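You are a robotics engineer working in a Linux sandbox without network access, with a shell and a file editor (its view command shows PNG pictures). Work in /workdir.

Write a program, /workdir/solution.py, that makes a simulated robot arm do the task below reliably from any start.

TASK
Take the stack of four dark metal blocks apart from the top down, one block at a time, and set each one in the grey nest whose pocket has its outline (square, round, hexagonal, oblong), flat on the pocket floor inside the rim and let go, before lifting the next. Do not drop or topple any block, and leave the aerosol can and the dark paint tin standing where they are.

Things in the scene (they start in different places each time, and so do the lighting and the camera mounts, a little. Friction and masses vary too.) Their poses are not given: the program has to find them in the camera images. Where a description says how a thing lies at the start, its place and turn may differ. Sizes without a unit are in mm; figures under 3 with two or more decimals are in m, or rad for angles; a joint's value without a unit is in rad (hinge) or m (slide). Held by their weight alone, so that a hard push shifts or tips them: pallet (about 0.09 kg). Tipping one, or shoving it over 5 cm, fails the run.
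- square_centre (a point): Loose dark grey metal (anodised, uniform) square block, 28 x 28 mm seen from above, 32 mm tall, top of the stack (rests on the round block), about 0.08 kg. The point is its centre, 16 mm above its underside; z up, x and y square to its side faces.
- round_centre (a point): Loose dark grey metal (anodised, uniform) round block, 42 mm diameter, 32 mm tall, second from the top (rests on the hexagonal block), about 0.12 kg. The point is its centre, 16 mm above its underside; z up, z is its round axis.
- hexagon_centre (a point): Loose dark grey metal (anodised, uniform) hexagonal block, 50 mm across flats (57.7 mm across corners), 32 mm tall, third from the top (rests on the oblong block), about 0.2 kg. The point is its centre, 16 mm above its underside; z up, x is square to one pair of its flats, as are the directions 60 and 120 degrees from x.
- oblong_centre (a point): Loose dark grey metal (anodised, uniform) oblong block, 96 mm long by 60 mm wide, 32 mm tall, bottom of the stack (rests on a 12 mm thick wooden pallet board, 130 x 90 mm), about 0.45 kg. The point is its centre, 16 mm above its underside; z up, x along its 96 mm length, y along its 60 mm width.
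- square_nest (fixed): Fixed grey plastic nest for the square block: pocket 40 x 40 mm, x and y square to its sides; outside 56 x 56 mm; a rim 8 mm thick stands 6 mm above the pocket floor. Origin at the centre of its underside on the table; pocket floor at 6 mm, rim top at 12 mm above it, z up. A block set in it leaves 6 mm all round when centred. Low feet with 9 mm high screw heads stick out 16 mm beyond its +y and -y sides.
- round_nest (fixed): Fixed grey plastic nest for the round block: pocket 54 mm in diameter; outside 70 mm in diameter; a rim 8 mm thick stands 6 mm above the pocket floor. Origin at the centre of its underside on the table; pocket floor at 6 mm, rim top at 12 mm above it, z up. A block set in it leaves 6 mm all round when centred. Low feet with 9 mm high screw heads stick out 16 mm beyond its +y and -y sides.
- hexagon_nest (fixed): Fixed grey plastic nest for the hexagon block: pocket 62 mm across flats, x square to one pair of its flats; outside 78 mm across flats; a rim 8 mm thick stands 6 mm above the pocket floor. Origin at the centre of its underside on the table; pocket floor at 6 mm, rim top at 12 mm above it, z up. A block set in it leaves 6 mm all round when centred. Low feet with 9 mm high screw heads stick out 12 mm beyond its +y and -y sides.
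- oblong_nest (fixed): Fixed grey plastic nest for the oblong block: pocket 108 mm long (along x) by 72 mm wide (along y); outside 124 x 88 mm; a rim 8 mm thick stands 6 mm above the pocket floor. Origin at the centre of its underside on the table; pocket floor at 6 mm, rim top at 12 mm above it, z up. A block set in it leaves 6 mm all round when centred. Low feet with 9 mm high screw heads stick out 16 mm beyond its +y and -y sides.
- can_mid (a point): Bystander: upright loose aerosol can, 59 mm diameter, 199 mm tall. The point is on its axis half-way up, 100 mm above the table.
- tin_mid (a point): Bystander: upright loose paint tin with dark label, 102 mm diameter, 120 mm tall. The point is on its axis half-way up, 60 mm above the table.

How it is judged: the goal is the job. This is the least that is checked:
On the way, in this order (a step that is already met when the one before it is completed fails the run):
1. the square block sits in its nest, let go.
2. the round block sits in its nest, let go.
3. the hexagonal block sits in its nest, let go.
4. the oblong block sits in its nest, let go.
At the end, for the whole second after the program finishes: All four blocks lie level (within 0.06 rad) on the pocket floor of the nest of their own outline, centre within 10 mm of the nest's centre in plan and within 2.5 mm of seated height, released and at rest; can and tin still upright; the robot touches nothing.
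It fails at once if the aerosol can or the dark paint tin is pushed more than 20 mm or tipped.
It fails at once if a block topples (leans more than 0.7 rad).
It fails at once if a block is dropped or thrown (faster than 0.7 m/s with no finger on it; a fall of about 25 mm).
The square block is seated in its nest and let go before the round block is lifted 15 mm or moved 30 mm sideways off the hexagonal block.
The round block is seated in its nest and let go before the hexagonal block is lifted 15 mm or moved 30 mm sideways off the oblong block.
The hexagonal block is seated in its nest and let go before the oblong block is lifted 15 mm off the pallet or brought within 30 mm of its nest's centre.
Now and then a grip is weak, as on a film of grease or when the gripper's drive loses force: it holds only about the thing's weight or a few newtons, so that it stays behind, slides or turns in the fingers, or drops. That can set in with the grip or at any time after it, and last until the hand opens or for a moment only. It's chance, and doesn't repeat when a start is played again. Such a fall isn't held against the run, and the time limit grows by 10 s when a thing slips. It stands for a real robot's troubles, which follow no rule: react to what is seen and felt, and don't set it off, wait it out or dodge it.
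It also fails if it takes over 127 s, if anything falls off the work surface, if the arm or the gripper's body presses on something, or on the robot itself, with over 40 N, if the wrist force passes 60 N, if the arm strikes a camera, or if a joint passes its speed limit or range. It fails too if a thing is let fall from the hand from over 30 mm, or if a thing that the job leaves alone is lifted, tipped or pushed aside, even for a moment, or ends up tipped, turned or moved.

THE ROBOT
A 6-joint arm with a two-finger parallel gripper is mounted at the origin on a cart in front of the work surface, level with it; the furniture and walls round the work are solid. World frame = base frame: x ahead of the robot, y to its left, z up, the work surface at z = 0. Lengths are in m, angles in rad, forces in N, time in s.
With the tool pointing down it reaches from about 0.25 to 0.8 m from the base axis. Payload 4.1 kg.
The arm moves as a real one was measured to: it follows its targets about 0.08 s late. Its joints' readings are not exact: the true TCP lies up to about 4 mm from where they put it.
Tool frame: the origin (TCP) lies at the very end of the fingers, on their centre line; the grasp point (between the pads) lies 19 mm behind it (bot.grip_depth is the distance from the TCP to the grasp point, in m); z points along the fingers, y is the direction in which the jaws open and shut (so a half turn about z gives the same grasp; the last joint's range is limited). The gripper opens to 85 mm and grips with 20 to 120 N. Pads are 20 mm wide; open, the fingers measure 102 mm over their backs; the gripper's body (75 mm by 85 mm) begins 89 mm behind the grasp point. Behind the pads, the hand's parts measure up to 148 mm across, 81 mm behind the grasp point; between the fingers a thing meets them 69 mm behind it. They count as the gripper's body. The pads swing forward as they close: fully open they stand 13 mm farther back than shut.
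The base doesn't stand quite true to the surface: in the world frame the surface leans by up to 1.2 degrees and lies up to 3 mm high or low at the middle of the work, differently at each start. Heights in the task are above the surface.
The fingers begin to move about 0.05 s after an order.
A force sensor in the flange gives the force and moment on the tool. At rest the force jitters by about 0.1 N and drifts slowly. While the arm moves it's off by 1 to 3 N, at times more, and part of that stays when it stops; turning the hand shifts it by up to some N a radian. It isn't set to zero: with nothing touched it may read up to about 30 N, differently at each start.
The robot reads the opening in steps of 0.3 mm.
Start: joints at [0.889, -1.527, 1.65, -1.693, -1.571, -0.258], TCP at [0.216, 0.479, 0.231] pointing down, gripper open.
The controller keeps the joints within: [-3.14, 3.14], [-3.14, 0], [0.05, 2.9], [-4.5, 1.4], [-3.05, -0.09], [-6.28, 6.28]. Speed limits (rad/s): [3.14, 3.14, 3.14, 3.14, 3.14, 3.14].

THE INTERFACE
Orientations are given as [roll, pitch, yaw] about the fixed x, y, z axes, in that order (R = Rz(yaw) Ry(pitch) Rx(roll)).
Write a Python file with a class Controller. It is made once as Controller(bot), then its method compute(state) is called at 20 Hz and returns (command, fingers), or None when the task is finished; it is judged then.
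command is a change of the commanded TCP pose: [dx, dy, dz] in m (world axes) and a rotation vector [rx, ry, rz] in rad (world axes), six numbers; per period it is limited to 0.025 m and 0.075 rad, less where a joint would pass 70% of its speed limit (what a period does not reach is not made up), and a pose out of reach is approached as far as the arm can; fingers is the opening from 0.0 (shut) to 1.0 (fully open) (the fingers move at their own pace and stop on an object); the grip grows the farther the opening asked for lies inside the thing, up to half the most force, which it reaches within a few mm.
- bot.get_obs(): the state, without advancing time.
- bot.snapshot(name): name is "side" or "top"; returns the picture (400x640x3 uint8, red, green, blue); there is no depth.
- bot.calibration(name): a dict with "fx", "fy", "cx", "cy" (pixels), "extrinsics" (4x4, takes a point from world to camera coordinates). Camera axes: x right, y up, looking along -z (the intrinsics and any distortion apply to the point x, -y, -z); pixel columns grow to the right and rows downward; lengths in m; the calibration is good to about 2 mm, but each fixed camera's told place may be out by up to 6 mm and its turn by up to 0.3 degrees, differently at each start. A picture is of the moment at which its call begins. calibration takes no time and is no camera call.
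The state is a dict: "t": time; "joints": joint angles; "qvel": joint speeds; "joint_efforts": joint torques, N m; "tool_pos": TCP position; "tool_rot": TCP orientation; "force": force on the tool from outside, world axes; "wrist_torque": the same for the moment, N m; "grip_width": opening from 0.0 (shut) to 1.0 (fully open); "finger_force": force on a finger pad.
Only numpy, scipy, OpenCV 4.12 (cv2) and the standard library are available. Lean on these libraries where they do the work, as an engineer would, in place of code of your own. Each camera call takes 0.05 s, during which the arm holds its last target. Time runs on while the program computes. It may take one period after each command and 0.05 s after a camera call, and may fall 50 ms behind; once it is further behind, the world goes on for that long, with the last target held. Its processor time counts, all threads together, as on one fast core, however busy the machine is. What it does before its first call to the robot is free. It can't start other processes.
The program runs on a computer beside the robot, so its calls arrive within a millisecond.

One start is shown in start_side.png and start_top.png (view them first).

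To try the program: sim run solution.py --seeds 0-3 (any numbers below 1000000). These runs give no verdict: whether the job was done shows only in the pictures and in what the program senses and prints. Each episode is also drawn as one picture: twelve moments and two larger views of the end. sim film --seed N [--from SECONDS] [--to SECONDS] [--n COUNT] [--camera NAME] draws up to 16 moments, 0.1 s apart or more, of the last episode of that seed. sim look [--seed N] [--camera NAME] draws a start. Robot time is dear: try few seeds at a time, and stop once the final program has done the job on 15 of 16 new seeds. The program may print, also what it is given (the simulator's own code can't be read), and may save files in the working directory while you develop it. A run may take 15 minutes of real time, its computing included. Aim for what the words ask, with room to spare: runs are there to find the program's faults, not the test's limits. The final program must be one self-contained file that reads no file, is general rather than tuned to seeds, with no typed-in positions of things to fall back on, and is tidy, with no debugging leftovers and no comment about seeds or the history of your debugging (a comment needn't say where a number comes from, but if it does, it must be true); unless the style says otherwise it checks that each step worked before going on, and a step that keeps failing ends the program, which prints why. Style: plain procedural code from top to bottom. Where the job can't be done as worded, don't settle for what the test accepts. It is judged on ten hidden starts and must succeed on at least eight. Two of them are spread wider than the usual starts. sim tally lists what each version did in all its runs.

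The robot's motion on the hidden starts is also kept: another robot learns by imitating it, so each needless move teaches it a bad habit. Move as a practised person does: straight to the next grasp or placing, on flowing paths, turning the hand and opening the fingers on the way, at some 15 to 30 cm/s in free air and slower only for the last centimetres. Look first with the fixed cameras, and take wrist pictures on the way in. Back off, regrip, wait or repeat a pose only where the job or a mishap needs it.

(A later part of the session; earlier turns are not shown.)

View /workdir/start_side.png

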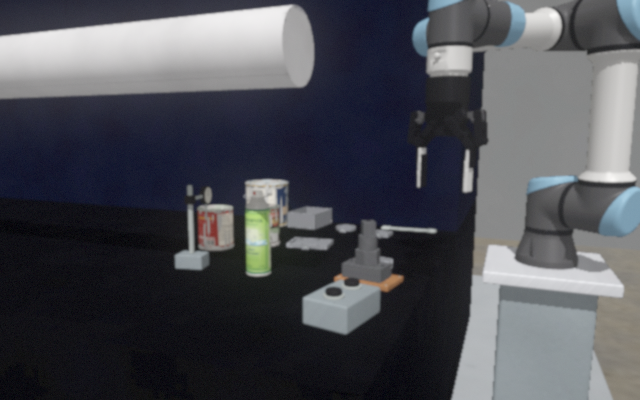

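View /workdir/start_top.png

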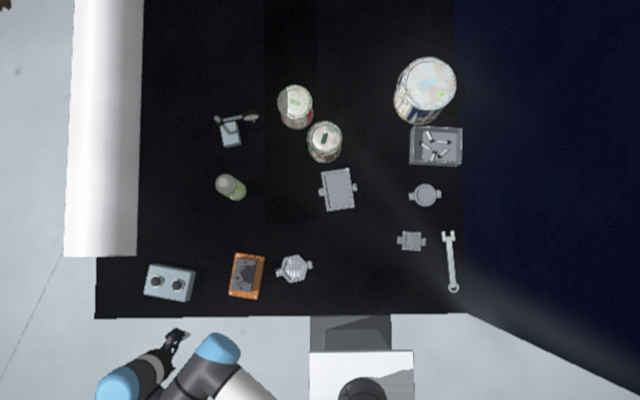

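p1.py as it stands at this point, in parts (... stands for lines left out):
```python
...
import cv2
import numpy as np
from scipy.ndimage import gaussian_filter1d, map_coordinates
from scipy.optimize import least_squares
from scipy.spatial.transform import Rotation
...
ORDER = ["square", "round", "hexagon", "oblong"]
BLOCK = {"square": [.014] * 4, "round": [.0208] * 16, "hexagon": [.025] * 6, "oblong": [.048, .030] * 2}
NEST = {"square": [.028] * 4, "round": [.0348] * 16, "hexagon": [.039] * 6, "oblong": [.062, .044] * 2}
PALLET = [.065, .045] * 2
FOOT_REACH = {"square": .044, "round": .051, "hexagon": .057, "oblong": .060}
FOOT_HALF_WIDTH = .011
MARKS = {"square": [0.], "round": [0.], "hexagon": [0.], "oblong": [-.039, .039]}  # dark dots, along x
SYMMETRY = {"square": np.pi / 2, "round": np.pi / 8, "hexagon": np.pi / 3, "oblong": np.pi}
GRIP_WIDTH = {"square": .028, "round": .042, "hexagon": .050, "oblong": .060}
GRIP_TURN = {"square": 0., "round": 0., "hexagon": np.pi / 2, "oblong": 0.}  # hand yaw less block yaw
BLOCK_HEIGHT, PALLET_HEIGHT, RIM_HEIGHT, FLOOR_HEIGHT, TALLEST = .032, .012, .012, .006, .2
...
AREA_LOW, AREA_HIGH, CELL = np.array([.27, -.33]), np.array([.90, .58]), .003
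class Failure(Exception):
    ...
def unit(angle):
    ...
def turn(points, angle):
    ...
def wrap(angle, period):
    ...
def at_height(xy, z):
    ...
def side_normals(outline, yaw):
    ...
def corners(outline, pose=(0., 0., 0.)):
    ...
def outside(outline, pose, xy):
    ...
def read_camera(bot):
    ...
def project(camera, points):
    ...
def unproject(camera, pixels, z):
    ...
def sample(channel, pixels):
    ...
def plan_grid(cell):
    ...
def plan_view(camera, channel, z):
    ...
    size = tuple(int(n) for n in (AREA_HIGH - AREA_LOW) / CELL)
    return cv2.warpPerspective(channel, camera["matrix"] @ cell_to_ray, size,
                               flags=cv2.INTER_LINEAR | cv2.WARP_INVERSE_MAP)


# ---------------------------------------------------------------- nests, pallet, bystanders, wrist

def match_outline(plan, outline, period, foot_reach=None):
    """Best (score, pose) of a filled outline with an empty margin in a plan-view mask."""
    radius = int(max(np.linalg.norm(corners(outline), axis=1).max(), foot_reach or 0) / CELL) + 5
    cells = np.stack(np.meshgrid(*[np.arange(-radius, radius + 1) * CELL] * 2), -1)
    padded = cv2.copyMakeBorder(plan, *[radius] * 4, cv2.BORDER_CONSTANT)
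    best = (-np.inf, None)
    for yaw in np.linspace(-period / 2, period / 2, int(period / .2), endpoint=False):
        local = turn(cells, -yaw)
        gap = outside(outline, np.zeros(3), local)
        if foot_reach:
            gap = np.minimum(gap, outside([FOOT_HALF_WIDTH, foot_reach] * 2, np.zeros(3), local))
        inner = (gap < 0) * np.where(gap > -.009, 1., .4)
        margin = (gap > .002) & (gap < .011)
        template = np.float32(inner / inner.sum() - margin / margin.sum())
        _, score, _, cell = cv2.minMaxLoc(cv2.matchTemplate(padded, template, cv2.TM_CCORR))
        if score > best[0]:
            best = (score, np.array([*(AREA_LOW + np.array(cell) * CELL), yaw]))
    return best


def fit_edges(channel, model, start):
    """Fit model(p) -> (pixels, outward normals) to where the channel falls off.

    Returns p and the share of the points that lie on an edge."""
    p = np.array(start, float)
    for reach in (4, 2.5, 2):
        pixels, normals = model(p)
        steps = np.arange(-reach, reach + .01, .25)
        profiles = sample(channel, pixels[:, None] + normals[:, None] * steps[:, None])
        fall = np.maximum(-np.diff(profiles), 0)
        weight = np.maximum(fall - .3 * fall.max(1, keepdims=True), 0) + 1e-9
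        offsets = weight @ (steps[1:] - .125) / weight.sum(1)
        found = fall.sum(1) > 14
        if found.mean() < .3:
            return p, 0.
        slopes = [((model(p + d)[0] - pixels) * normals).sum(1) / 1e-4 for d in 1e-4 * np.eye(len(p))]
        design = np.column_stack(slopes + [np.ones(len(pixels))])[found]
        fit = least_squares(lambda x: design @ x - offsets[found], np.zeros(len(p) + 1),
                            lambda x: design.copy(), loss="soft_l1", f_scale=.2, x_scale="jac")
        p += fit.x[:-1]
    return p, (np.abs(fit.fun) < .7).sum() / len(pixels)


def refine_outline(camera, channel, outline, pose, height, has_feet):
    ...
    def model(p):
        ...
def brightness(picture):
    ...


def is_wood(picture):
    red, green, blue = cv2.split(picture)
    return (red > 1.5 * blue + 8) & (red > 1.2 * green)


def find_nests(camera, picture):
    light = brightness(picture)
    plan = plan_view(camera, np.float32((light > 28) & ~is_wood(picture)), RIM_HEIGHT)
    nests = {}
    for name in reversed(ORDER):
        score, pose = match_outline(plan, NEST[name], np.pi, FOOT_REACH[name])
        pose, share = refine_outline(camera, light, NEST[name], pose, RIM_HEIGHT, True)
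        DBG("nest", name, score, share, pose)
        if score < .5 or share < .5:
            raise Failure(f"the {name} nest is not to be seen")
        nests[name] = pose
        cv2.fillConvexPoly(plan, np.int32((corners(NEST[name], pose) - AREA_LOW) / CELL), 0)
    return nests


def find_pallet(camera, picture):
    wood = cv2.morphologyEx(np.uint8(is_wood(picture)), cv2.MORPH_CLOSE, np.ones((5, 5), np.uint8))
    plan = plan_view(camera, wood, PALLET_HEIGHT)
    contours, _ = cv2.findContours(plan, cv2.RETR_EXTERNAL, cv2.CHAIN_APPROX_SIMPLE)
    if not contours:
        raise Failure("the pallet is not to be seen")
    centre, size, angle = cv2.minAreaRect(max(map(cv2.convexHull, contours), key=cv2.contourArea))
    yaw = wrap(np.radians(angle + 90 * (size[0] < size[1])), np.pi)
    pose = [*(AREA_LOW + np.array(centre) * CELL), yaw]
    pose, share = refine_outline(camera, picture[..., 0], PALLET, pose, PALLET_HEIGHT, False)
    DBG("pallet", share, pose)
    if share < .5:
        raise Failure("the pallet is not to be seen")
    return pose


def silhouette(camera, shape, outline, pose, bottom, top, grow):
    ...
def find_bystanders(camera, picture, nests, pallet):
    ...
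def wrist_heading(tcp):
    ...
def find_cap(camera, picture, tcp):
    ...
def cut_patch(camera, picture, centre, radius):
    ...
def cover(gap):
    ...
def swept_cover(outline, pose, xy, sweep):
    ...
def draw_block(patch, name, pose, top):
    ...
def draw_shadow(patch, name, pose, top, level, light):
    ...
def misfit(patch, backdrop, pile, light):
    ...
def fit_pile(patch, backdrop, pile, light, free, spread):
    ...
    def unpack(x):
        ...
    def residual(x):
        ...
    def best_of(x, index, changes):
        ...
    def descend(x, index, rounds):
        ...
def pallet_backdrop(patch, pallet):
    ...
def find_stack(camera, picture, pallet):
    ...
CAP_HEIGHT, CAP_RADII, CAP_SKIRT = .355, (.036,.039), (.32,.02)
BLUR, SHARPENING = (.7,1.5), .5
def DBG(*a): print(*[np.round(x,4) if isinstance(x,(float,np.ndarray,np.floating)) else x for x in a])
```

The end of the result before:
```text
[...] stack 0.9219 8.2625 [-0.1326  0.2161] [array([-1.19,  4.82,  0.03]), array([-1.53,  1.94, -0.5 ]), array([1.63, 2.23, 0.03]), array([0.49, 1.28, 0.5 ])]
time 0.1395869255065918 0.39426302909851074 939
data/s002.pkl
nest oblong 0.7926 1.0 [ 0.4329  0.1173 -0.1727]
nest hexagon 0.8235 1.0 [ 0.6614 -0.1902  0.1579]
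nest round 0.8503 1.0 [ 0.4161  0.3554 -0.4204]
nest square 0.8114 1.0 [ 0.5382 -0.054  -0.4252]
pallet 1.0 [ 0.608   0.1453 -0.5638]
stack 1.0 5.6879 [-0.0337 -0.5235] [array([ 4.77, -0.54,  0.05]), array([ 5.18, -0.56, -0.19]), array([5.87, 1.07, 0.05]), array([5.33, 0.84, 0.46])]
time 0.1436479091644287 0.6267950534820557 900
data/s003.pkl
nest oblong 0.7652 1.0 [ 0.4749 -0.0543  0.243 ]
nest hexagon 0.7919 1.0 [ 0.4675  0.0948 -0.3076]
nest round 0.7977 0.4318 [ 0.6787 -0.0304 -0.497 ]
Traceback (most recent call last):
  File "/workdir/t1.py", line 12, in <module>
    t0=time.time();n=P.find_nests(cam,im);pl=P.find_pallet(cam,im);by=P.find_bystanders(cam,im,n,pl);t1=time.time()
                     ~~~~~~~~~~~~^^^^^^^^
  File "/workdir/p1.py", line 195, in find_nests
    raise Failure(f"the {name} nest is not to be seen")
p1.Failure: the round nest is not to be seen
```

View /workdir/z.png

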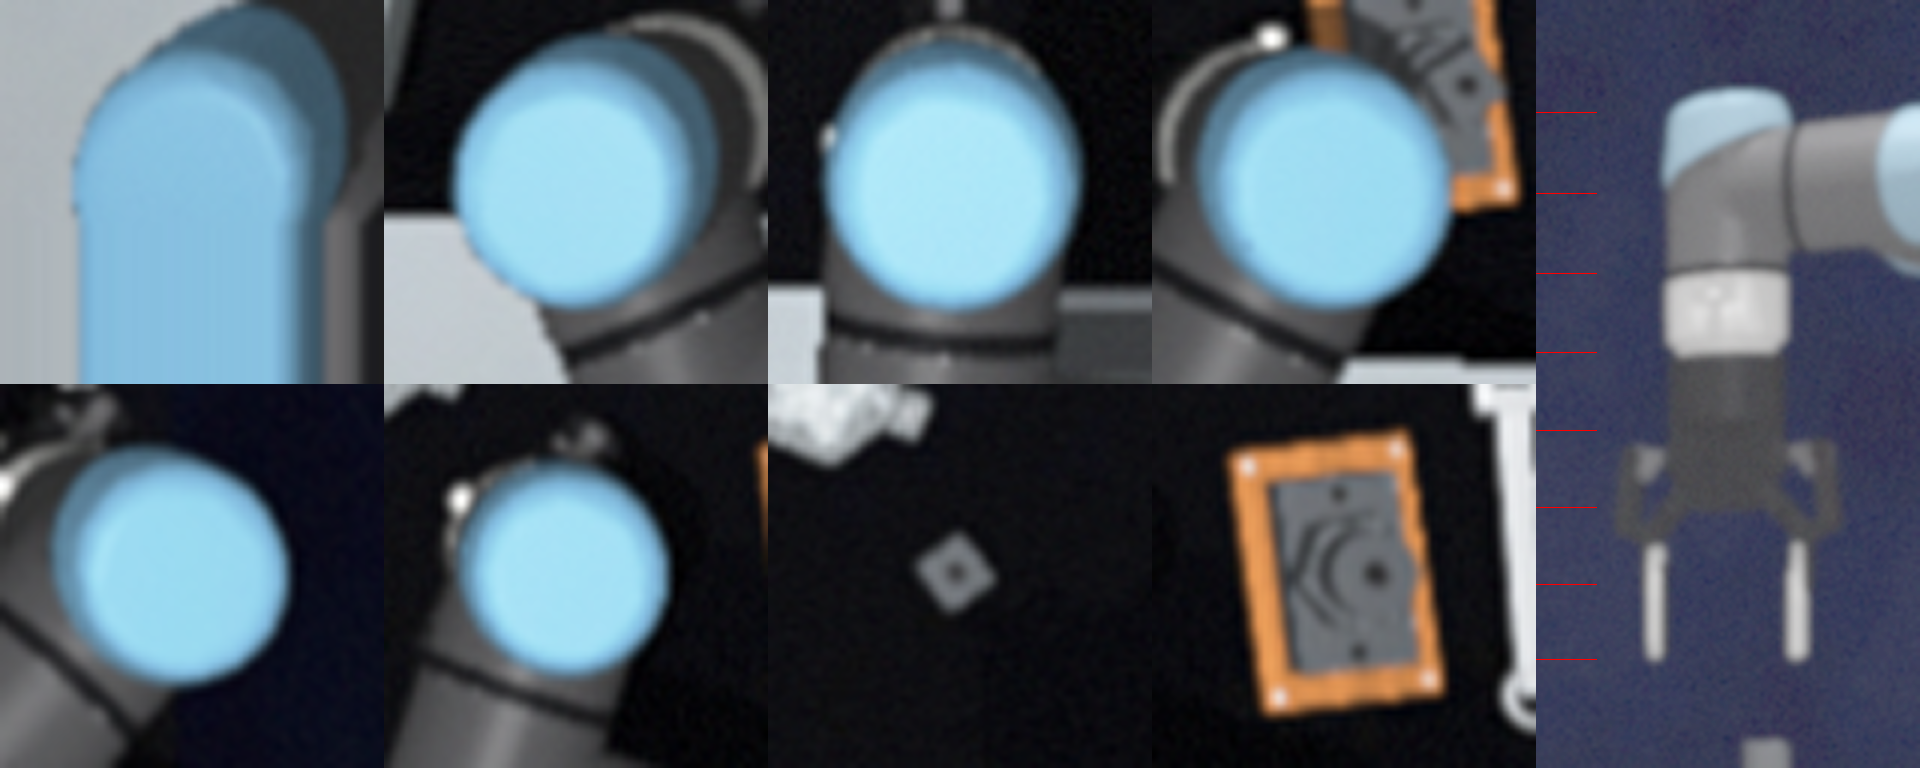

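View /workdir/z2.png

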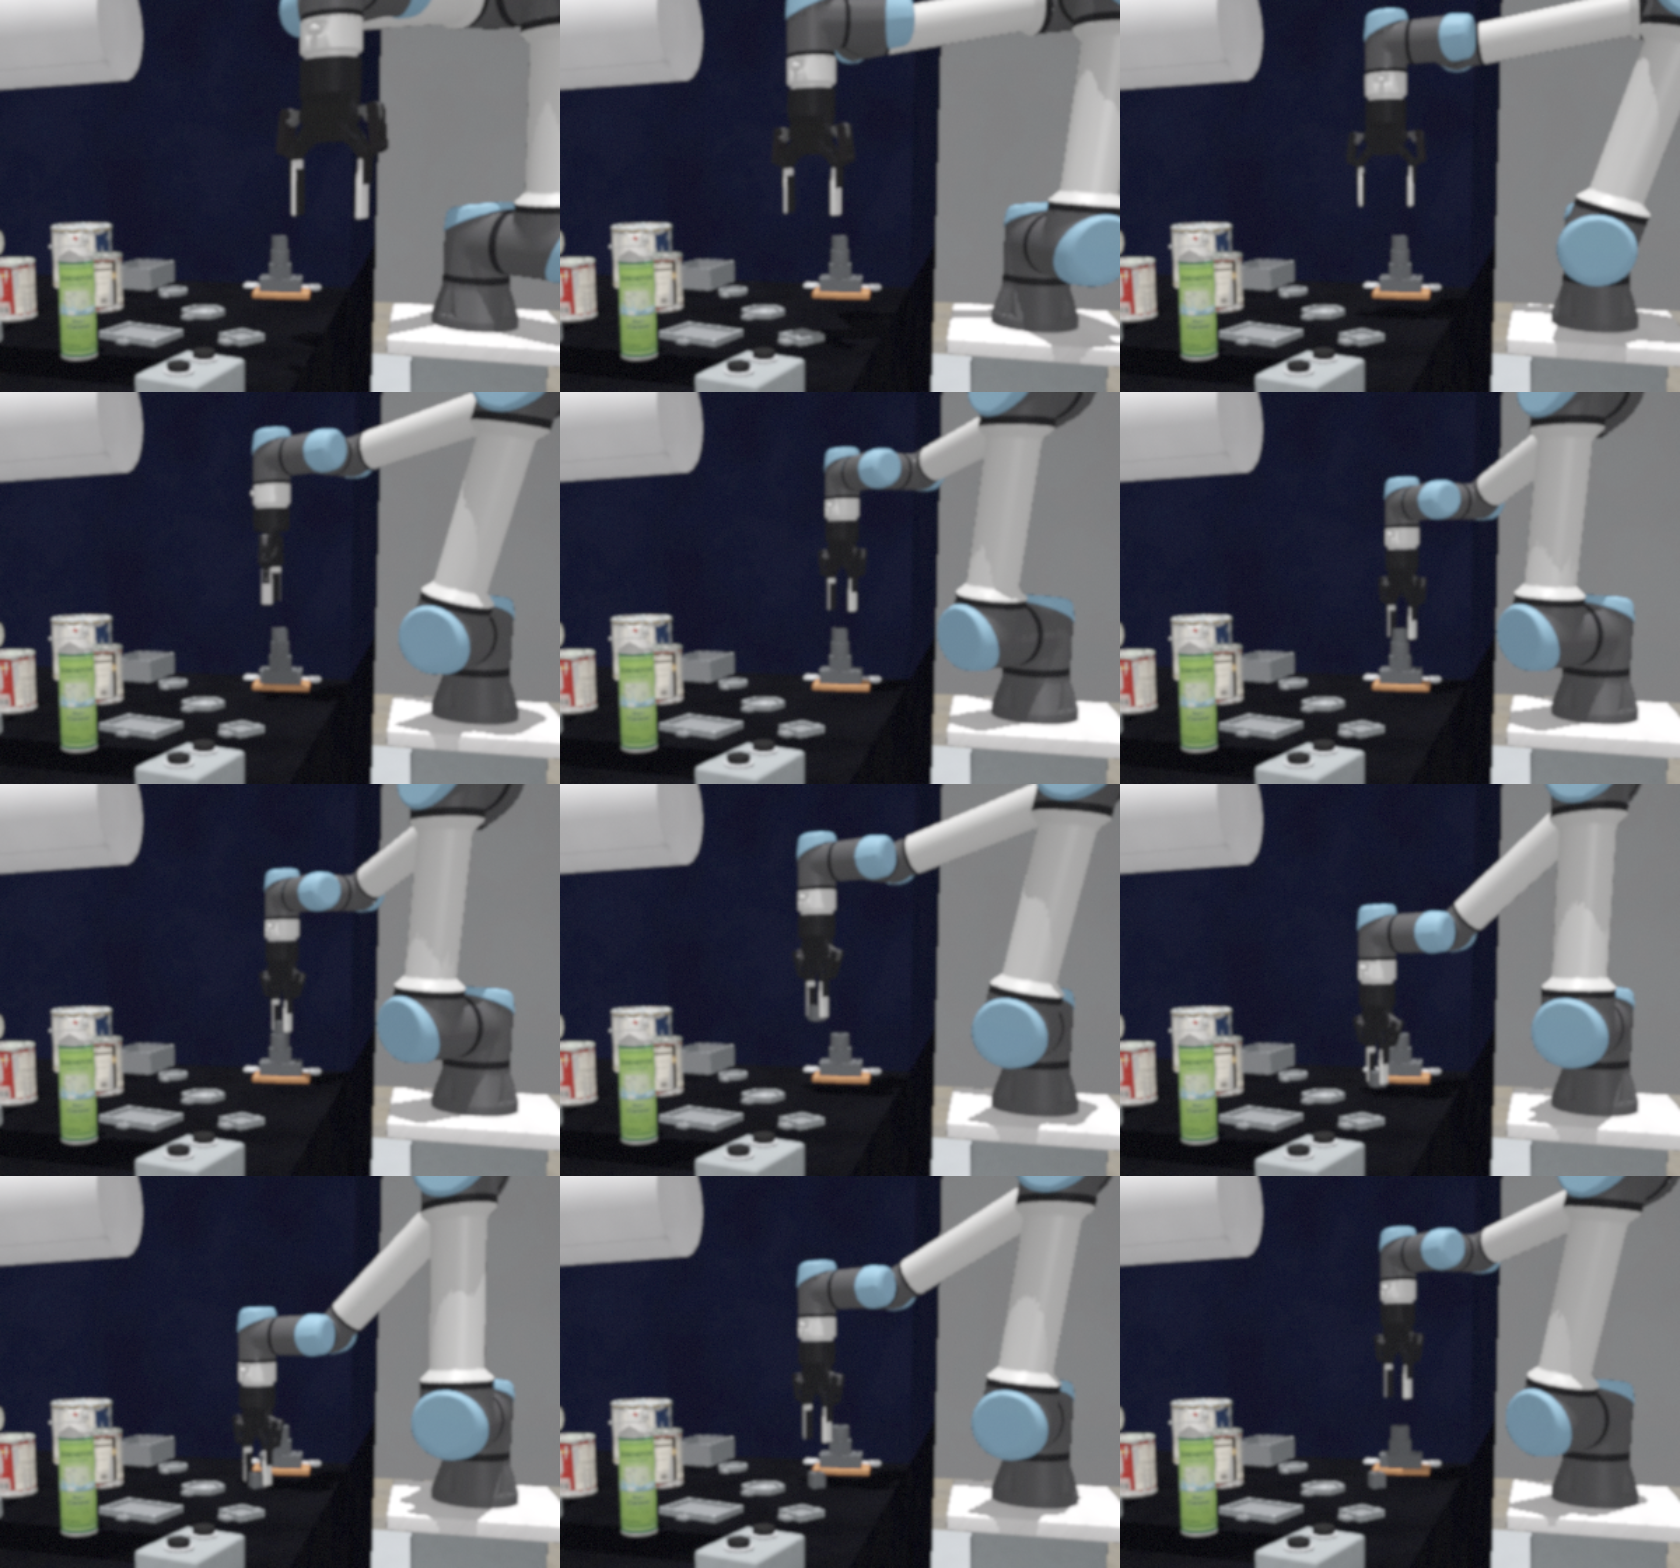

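```bash
cd /workdir; python3 - <<'E'
s=open('p1.py').read()
a=s.index('def match_outline');b=s.index('def fit_edges')
s=s[:a]+'''def match_outline(plan, outline, period, count, foot_reach=0.):
    """The best few (score, pose) of a filled outline with an empty margin in a plan-view mask."""
    radius = int(max(np.linalg.norm(corners(outline), axis=1).max(), foot_reach) / CELL) + 5
    cells = np.stack(np.meshgrid(*[np.arange(-radius, radius + 1) * CELL] * 2), -1)
    padded = cv2.copyMakeBorder(plan, *[radius] * 4, cv2.BORDER_CONSTANT)
    yaws = np.linspace(-period / 2, period / 2, int(period / .2), endpoint=False)
    scores = []
    for yaw in yaws:
        pose = np.array([0, 0, yaw])
        gap = outside(outline, pose, cells)
        if foot_reach:
            gap = np.minimum(gap, outside([FOOT_HALF_WIDTH, foot_reach] * 2, pose, cells))
        inner = (gap < 0) * np.where(gap > -.009, 1., .4)
        margin = (gap > .002) & (gap < .011)
        template = np.float32(inner / inner.sum() - margin / margin.sum())
        scores.append(cv2.matchTemplate(padded, template, cv2.TM_CCORR))
    best, matches = np.max(scores, 0), []
    for _ in range(count):
        _, score, _, cell = cv2.minMaxLoc(best)
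        yaw = yaws[np.argmax([s[cell[::-1]] for s in scores])]
        matches.append((score, np.array([*(AREA_LOW + np.array(cell) * CELL), yaw])))
        cv2.circle(best, cell, 12, -1, cv2.FILLED)
    return matches


'''+s[b:]
a=s.index('def find_nests');b=s.index('def find_pallet')
s=s[:a]+'''def find_nests(camera, picture):
    light = brightness(picture)
    mask = (light > 20) & (light > .35 * cv2.dilate(light, np.ones((5, 5), np.uint8))) & ~is_wood(picture)
    plan = plan_view(camera, np.float32(mask), RIM_HEIGHT)
    nests = {}
    for name in reversed(ORDER):
        trials = []
        for score, pose in match_outline(plan, NEST[name], np.pi, 3, FOOT_REACH[name]):
            pose, share = refine_outline(camera, light, NEST[name], pose, RIM_HEIGHT, True)
            trials.append((score * share, pose))
        quality, nests[name] = max(trials, key=lambda trial: trial[0])
        DBG("nest", name, np.array([t[0] for t in trials]), nests[name])
        if quality < .3:
            raise Failure(f"the {name} nest is not to be seen")
        cv2.fillConvexPoly(plan, np.int32((corners(NEST[name], nests[name]) - AREA_LOW) / CELL), 0)
    return nests


'''+s[b:]
open('p1.py','w').write(s)
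E
python3 t1.py | tail -n +15
```

View /workdir/z.png

View /workdir/z2.png

```text
data/s000.pkl
nest oblong [0.8444 0.4074 0.4021] [ 0.5725  0.2797 -0.2399]
nest hexagon [0.8886 0.7483 0.2392] [ 0.5199  0.0689 -0.3791]
nest round [0.9289 0.3165 0.3747] [ 0.6623 -0.1403 -0.0083]
nest square [0.8848 0.3991 0.5862] [ 0.3925  0.251  -0.5984]
pallet 1.0 [ 0.4048 -0.1878  0.1199]
stack 0.9531 5.0268 [0.0318 0.0282] [array([ 1.68,  2.3 , -0.01]), array([3.5 , 3.26, 0.07]), array([ 3.63,  2.09, -0.01]), array([5.37, 2.42, 0.43])]
time 0.28923487663269043 0.7800920009613037 910
data/s001.pkl
nest oblong [0.9026 0.3954 0.4879] [0.456  0.4206 0.5546]
nest hexagon [0.9067 0.7322 0.2256] [ 0.4821  0.1817 -0.0456]
nest round [0.9601 0.3806 0.3853] [ 0.5798  0.2427 -0.3606]
nest square [0.911  0.3655 0.5912] [ 0.6887 -0.0013  0.0436]
pallet 0.9844 [ 0.5247 -0.0697  0.2958]
stack 0.9219 8.2625 [-0.1326  0.2161] [array([-1.19,  4.82,  0.03]), array([-1.53,  1.94, -0.5 ]), array([1.63, 2.23, 0.03]), array([0.49, 1.28, 0.5 ])]
time 0.2945106029510498 0.7124285697937012 939
data/s002.pkl
nest oblong [0.8582 0.2984 0.4473] [ 0.4329  0.1173 -0.1727]
nest hexagon [0.9056 0.7345 0.4249] [ 0.6614 -0.1902  0.1579]
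nest round [0.9227 0.4859 0.3671] [ 0.4161  0.3554 -0.4204]
nest square [0.8795 0.4293 0.6105] [ 0.5382 -0.054  -0.4252]
pallet 1.0 [ 0.608   0.1453 -0.5638]
stack 1.0 5.6879 [-0.0337 -0.5235] [array([ 4.77, -0.54,  0.05]), array([ 5.18, -0.56, -0.19]), array([5.87, 1.07, 0.05]), array([5.33, 0.84, 0.46])]
time 0.23052263259887695 0.3794832229614258 900
data/s003.pkl
nest oblong [0.8607 0.3995 0.4053] [ 0.4749 -0.0543  0.243 ]
nest hexagon [0.902  0.7189 0.2653] [0.6201 0.2144 0.5463]
nest round [0.931  0.336  0.2723] [ 0.4675  0.0948 -0.2771]
nest square [0.876  0.3612 0.604 ] [ 0.6788 -0.0294  0.0236]
pallet 1.0 [ 0.4111  0.2403 -0.5222]
stack 1.0 5.6576 [-1.0665 -0.6301] [array([-2.73, -1.2 ,  0.01]), array([-2.78,  0.44,  0.14]), array([-4.36, -0.86,  0.01]), array([-4.54, -2.67,  0.01])]
time 0.18008971214294434 0.4074263572692871 925
data/s004.pkl
nest oblong [0.8401 0.4063 0.4009] [ 0.4342  0.0532 -0.1853]
nest hexagon [0.9189 0.7427 0.2894] [ 0.5195  0.3176 -0.1647]
nest round [0.9364 0.4752 0.3913] [ 0.6205 -0.0629  0.0961]
nest square [0.919  0.2874 0.6157] [ 0.4957 -0.1229 -0.0357]
pallet 1.0 [0.5902 0.1903 0.2332]
stack 1.0 6.2029 [ 0.9575 -0.1935] [array([-3.54, -1.27, -0.  ]), array([-0.67, -1.34, -0.02]), array([ 0.13,  1.72, -0.  ]), array([ 0.66, -0.42,  0.13])]
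time 0.18031597137451172 0.6362857818603516 933
data/s005.pkl
nest oblong [0.8408 0.3647 0.4168] [ 0.5597 -0.0368 -0.0233]
nest hexagon [0.869  0.7413 0.423 ] [0.6569 0.208  0.3978]
nest round [0.9422 0.4273 0.3203] [ 0.4541 -0.1917 -0.4224]
nest square [0.9198 0.3416 0.5975] [ 0.4646  0.3562 -0.3203]
pallet 1.0 [0.402  0.1956 0.0739]
stack 1.0 5.7526 [0.0946 0.1914] [array([ 4.76, -4.06,  0.03]), array([ 2.8 , -3.26, -0.25]), array([ 2.34, -6.37,  0.03]), array([ 2.15, -6.56,  0.67])]
time 0.178175687789917 0.36570143699645996 915
data/s006.pkl
nest oblong [0.9288 0.2532 0.3647] [ 0.645  -0.0815  0.0813]
nest hexagon [0.9257 0.7293 0.2912] [ 0.5027 -0.091   0.3476]
nest round [0.9315 0.2951 0.3022] [ 0.3312  0.2776 -0.0764]
nest square [0.8831 0.2893 0.6009] [0.6094 0.2308 0.4235]
pallet 1.0 [0.4308 0.1181 0.3598]
stack 1.0 5.4624 [-0.2001  0.0093] [array([-3.29, -1.04,  0.  ]), array([-4.42,  0.43, -0.03]), array([-2.88, -0.05,  0.  ]), array([-2.34, -1.07,  0.47])]
time 0.1769392490386963 0.5188941955566406 880
data/s007.pkl
nest oblong [0.8902 0.3388 0.3853] [ 0.4378  0.4055 -0.0611]
nest hexagon [0.9216 0.7302 0.4324] [ 0.5638 -0.0885  0.0811]
nest round [0.9277 0.2689 0.3101] [0.5243 0.1687 0.4813]
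nest square [0.9073 0.4037 0.5792] [ 0.6382  0.1165 -0.2668]
pallet 1.0 [ 0.4257 -0.0221  0.7598]
stack 1.0 5.6784 [-0.2402  0.4095] [array([ 4.14, -2.69,  0.01]), array([ 2.32, -1.76,  0.02]), array([ 2.77, -3.73,  0.01]), array([ 1.32, -4.69,  0.58])]
time 0.27075982093811035 0.6652483940124512 895
data/s008.pkl
nest oblong [0.7892 0.2263 0.4177] [0.6858 0.023  0.4172]
nest hexagon [0.8999 0.7275 0.239 ] [ 0.4609 -0.1313 -0.056 ]
nest round [0.9207 0.4109 0.3714] [0.3934 0.1839 0.1826]
nest square [0.9048 0.3717 0.4938] [ 0.5573  0.1697 -0.2936]
pallet 1.0 [0.3651 0.3548 0.063 ]
stack 0.9375 6.438 [ 0.0548 -0.1254] [array([-0.89, -6.07, -0.01]), array([-1.04, -4.75,  0.06]), array([-2.11, -6.51, -0.01]), array([-1.02, -5.91, -0.35])]
time 0.2848992347717285 0.6041805744171143 881
data/s009.pkl
nest oblong [0.8191 0.3288 0.3819] [0.3912 0.3817 0.4068]
nest hexagon [0.9315 0.7331 0.5001] [0.5284 0.3276 0.3286]
nest round [0.9449 0.3999 0.4057] [ 0.6608 -0.121   0.3066]
nest square [0.9358 0.6187 0.3303] [ 0.4978 -0.1118 -0.5225]
pallet 1.0 [0.46   0.1641 0.6532]
stack 1.0 5.5453 [-0.2805 -0.0391] [array([0.39, 6.6 , 0.04]), array([ 2.15,  8.95, -0.17]), array([ 2.75, 10.13,  0.04]), array([5.  , 9.26, 0.74])]
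time 0.18220734596252441 0.4057881832122803 921
data/s010.pkl
nest oblong [0.9481 0.4294 0.4822] [ 0.5131 -0.0086 -0.1229]
nest hexagon [0.9291 0.7477 0.2302] [ 0.6265 -0.1483  0.5111]
nest round [0.941  0.3761 0.3519] [0.4882 0.1436 0.501 ]
nest square [0.8915 0.4355 0.4918] [ 0.3746  0.3102 -0.1999]
pallet 1.0 [0.5759 0.3134 0.2711]
stack 1.0 5.2929 [0.0689 0.1205] [array([-2.78,  3.21, -0.02]), array([-2.14,  4.1 ,  0.12]), array([-2.86,  3.23, -0.02]), array([-1.81,  0.23,  0.37])]
time 0.18036270141601562 0.44922375679016113 902
data/s011.pkl
nest oblong [0.8302 0.3008 0.4619] [ 0.4511  0.048  -0.2271]
nest hexagon [0.9212 0.7097 0.1859] [0.5571 0.1438 0.3409]
nest round [0.914  0.3534 0.3679] [0.4933 0.4435 0.0238]
nest square [0.8968 0.3875 0.5678] [ 0.6364 -0.0564  0.0267]
pallet 1.0 [ 0.5045 -0.1286  0.1658]
stack 0.9375 5.1302 [-0.5185 -0.513 ] [array([-0.33, -0.91, -0.02]), array([ 1.07,  0.77, -0.01]), array([ 1.18, -1.33, -0.02]), array([-0.94,  0.31,  0.07])]
time 0.26876258850097656 0.6285014152526855 959
data/s012.pkl
nest oblong [0.9261 0.4031 0.4148] [ 0.3938  0.3763 -0.0975]
nest hexagon [0.9074 0.6952 0.4199] [ 0.4389 -0.0075 -0.0737]
nest round [0.9276 0.4412 0.3332] [ 0.5764  0.0395 -0.322 ]
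nest square [0.8994 0.3568 0.5749] [ 0.5212 -0.1556  0.0455]
pallet 1.0 [ 0.6593  0.22   -0.183 ]
stack 1.0 5.347 [ 0.0746 -0.5394] [array([-4.38,  4.99,  0.03]), array([-5.01,  4.89,  0.13]), array([-2.97,  3.73,  0.03]), array([-6.46,  2.09,  0.37])]
time 0.31110072135925293 0.6034741401672363 908
data/s013.pkl
nest oblong [0.8507 0.3648 0.4759] [ 0.6871 -0.0633 -0.0249]
nest hexagon [0.9409 0.7016 0.    ] [ 0.484  -0.1744 -0.0872]
nest round [0.8968 0.3219 0.4106] [ 0.442   0.3568 -0.1859]
nest square [0.9166 0.3692 0.5978] [0.598  0.1788 0.3773]
pallet 1.0 [ 0.4383  0.1752 -0.4488]
stack 1.0 5.3689 [-0.2979 -0.0526] [array([ 4.89, -1.84,  0.05]), array([ 4.79, -0.08, -0.16]), array([3.89, 0.39, 0.05]), array([ 4.05, -1.72, -0.05])]
time 0.18136048316955566 0.3957493305206299 880
data/s014.pkl
nest oblong [0.888  0.2984 0.4655] [ 0.4069 -0.1215  0.4844]
nest hexagon [0.8605 0.7086 0.4004] [0.6717 0.1444 0.012 ]
nest round [0.9252 0.4179 0.3226] [ 0.39    0.1969 -0.3512]
nest square [0.9334 0.3582 0.6032] [ 0.5376  0.4297 -0.5177]
pallet 1.0 [ 0.5744 -0.0868  0.4004]
stack 0.9844 8.2417 [0.5311 0.9496] [array([ 1.58,  1.05, -0.04]), array([ 3.11,  5.16, -0.13]), array([ 2.65,  4.12, -0.04]), array([ 0.99,  5.04, -0.7 ])]
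time 0.18039155006408691 0.3659846782684326 935
data/s015.pkl
nest oblong [0.8106 0.3409 0.4405] [ 0.3437  0.3468 -0.2079]
nest hexagon [0.9087 0.7318 0.3007] [0.5562 0.1808 0.4704]
nest round [0.9462 0.4042 0.3548] [0.4299 0.1941 0.5269]
nest square [0.898  0.379  0.5916] [ 0.4276 -0.1499  0.4128]
pallet 1.0 [0.6974 0.0094 0.2004]
stack 1.0 5.4759 [-0.0014  0.2354] [array([-1.66,  4.59,  0.02]), array([-1.48,  3.95,  0.23]), array([-2.56,  3.38,  0.02]), array([-4.91,  2.48, -0.21])]
time 0.18760442733764648 0.39084315299987793 893
data/s016.pkl
nest oblong [0.8674 0.3598 0.3782] [0.406  0.3946 0.0533]
nest hexagon [0.8749 0.7438 0.1767] [ 0.4033 -0.1675  0.5578]
nest round [0.9475 0.4849 0.4545] [ 0.4411  0.015  -0.2549]
nest square [0.89   0.3591 0.5077] [0.5139 0.1322 0.2348]
pallet 1.0 [ 0.558  -0.1342  0.5307]
stack 0.9219 7.1142 [-0.1553  0.1206] [array([-3.12, -1.5 , -0.01]), array([-2.06, -0.65,  0.17]), array([-1.73,  0.17, -0.01]), array([-2.47, -1.21,  0.12])]
time 0.18709683418273926 0.4193451404571533 925
data/s017.pkl
nest oblong [0.905  0.3374 0.4111] [0.4396 0.3644 0.0623]
nest hexagon [0.9414 0.6815 0.3223] [ 0.4565  0.099  -0.5438]
nest round [0.9296 0.3667 0.4367] [ 0.5356  0.2315 -0.2659]
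nest square [0.9324 0.3801 0.5008] [ 0.4789 -0.0826  0.1261]
pallet 1.0 [ 0.6352 -0.0831 -0.1117]
stack 0.9844 5.3467 [-0.1629  0.0316] [array([-1.06, -0.62,  0.03]), array([ 0.29, -3.24,  0.29]), array([-0.74, -2.38,  0.03]), array([-0.36, -2.4 , -0.1 ])]
time 0.18792176246643066 0.397139310836792 888
data/s018.pkl
nest oblong [0.8536 0.3826 0.4033] [ 0.6404  0.2919 -0.1787]
nest hexagon [0.9134 0.7123 0.2625] [ 0.3803  0.4091 -0.5544]
nest round [0.8937 0.3566 0.3711] [ 0.4819 -0.1101  0.1003]
nest square [0.9132 0.4441 0.614 ] [0.5117 0.1666 0.2853]
pallet 1.0 [ 0.6902 -0.0406  0.359 ]
stack 1.0 6.222 [ 0.0338 -0.0429] [array([ 4.08, -1.41,  0.  ]), array([ 4.71, -1.22,  0.25]), array([ 3.07, -1.16,  0.  ]), array([ 4.01,  0.21, -0.21])]
time 0.18509650230407715 0.4023115634918213 930
data/s019.pkl
nest oblong [0.8283 0.3567 0.4931] [ 0.6014 -0.0023 -0.1981]
nest hexagon [0.9071 0.7265 0.1992] [ 0.5399 -0.1653  0.1394]
nest round [0.9554 0.4858 0.3935] [0.4236 0.0779 0.5477]
nest square [0.9221 0.4322 0.5107] [ 0.6523  0.3028 -0.0535]
pallet 1.0 [0.4492 0.2889 0.1648]
stack 1.0 5.6379 [ 0.0388 -0.0156] [array([-0.8 ,  1.89, -0.  ]), array([1.83, 2.16, 0.01]), array([ 0.39,  1.08, -0.  ]), array([-0.21, -0.59,  0.62])]
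time 0.20585227012634277 0.4628429412841797 876
[ WARN:0@15.625] global loadsave.cpp:1063 imwrite_ Unsupported depth image for selected encoder is fallbacked to CV_8U.
```

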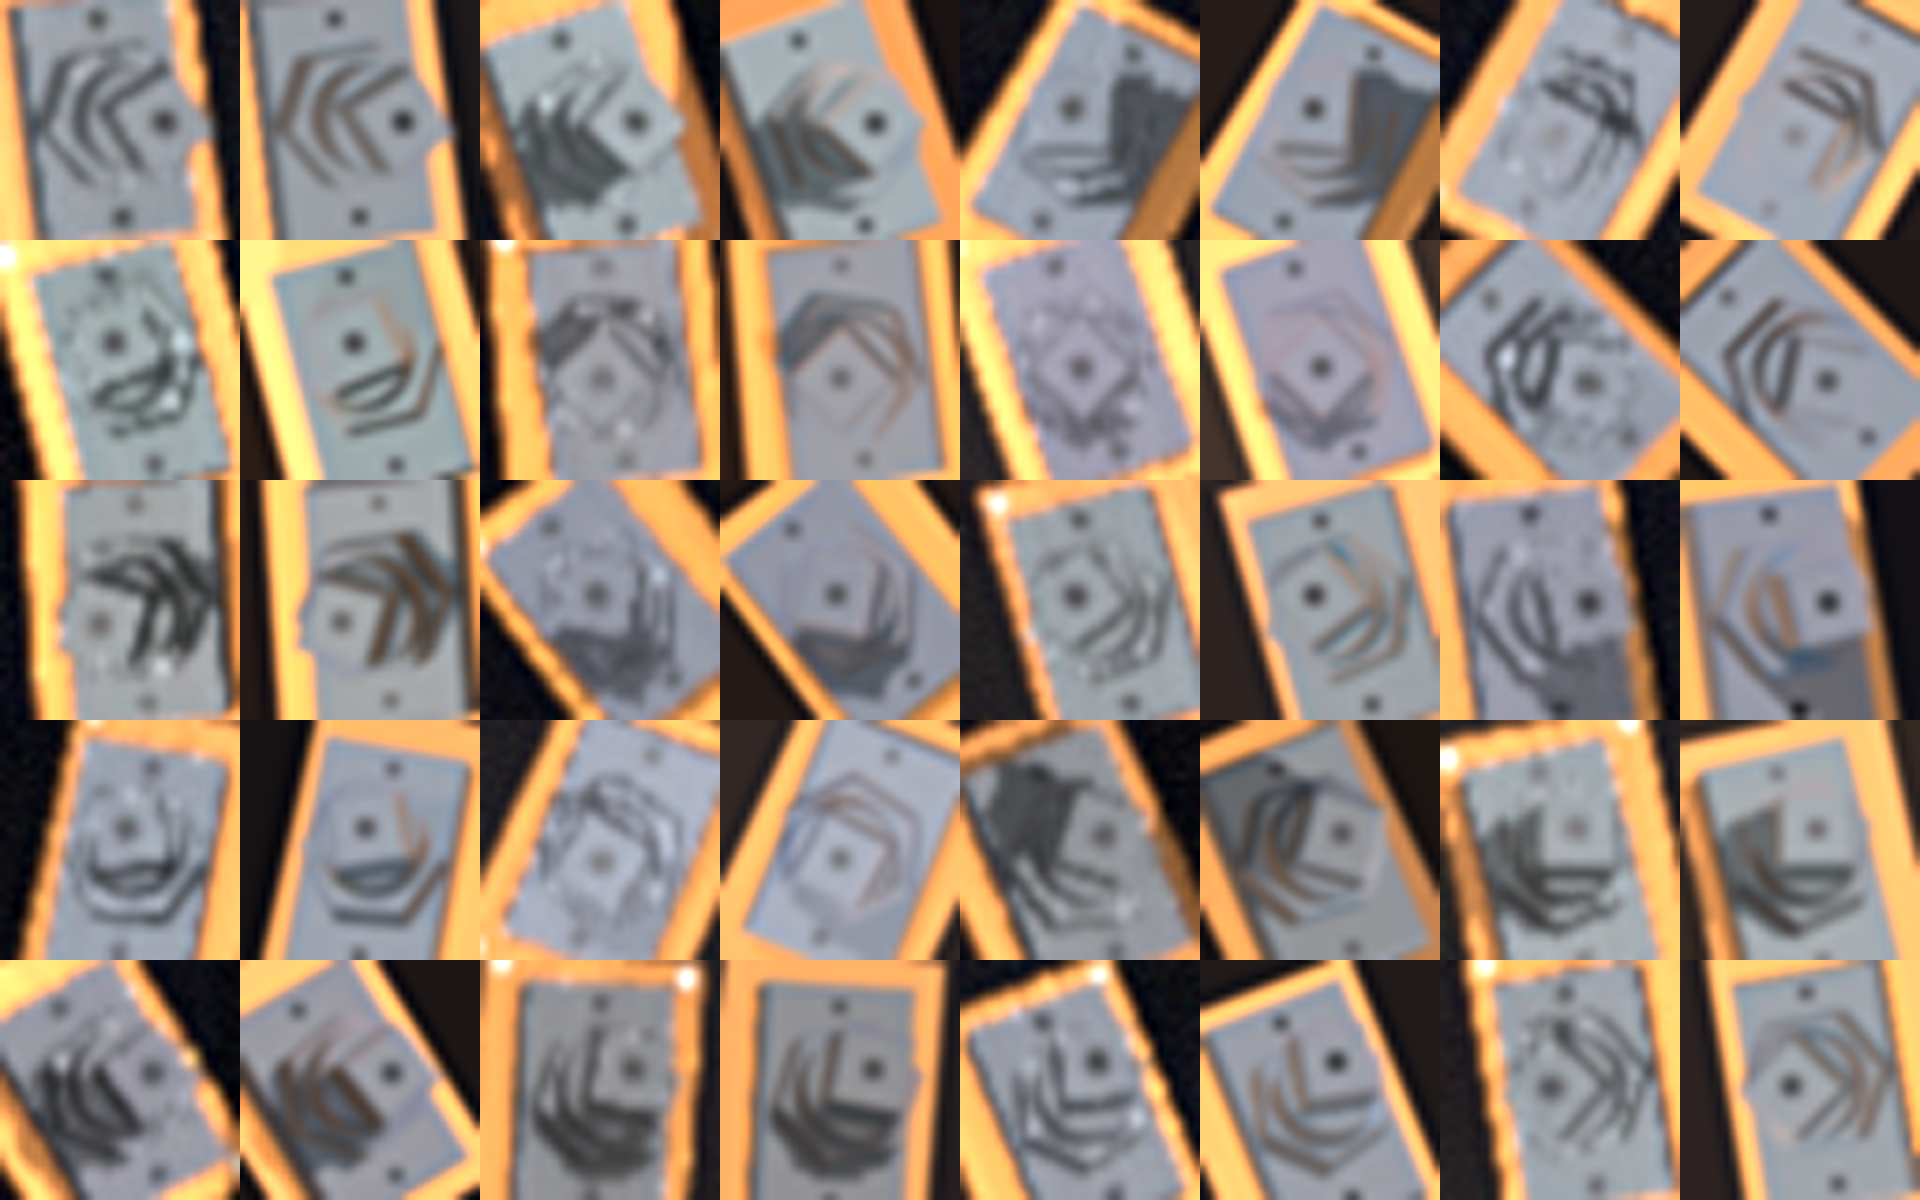

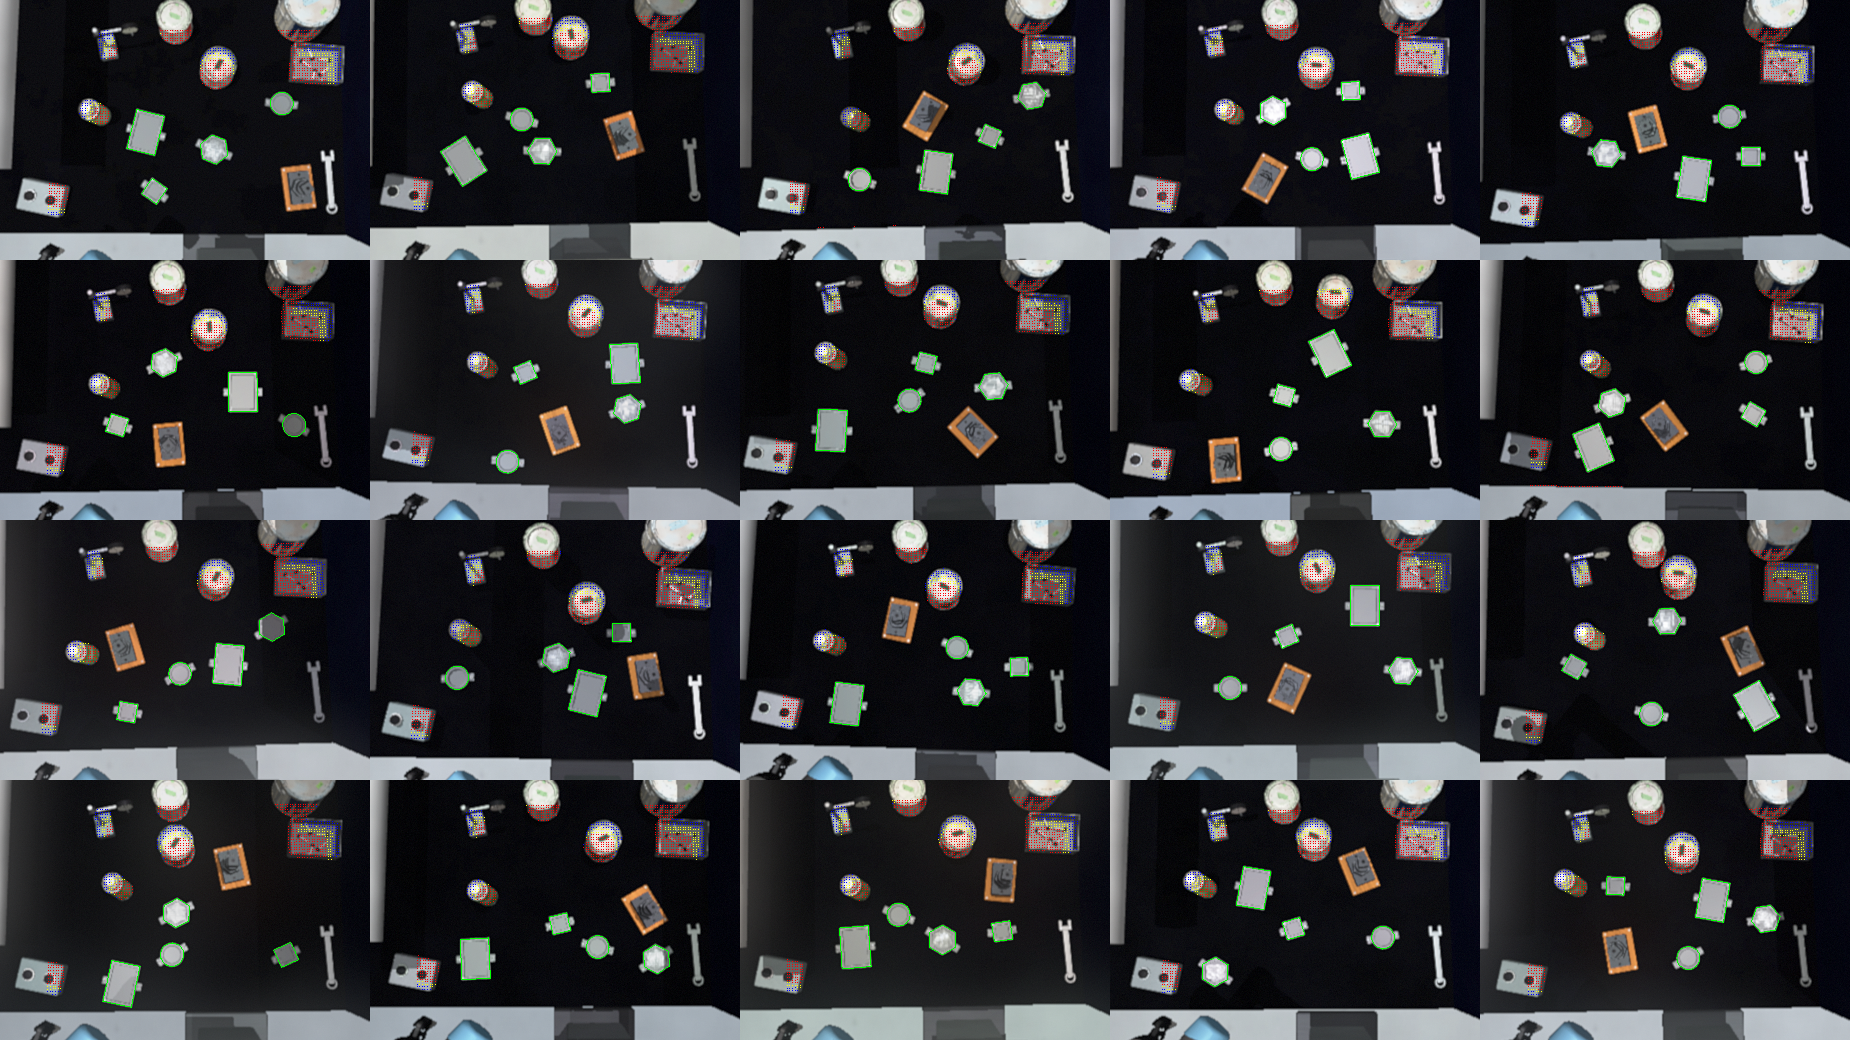

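View /workdir/z.png

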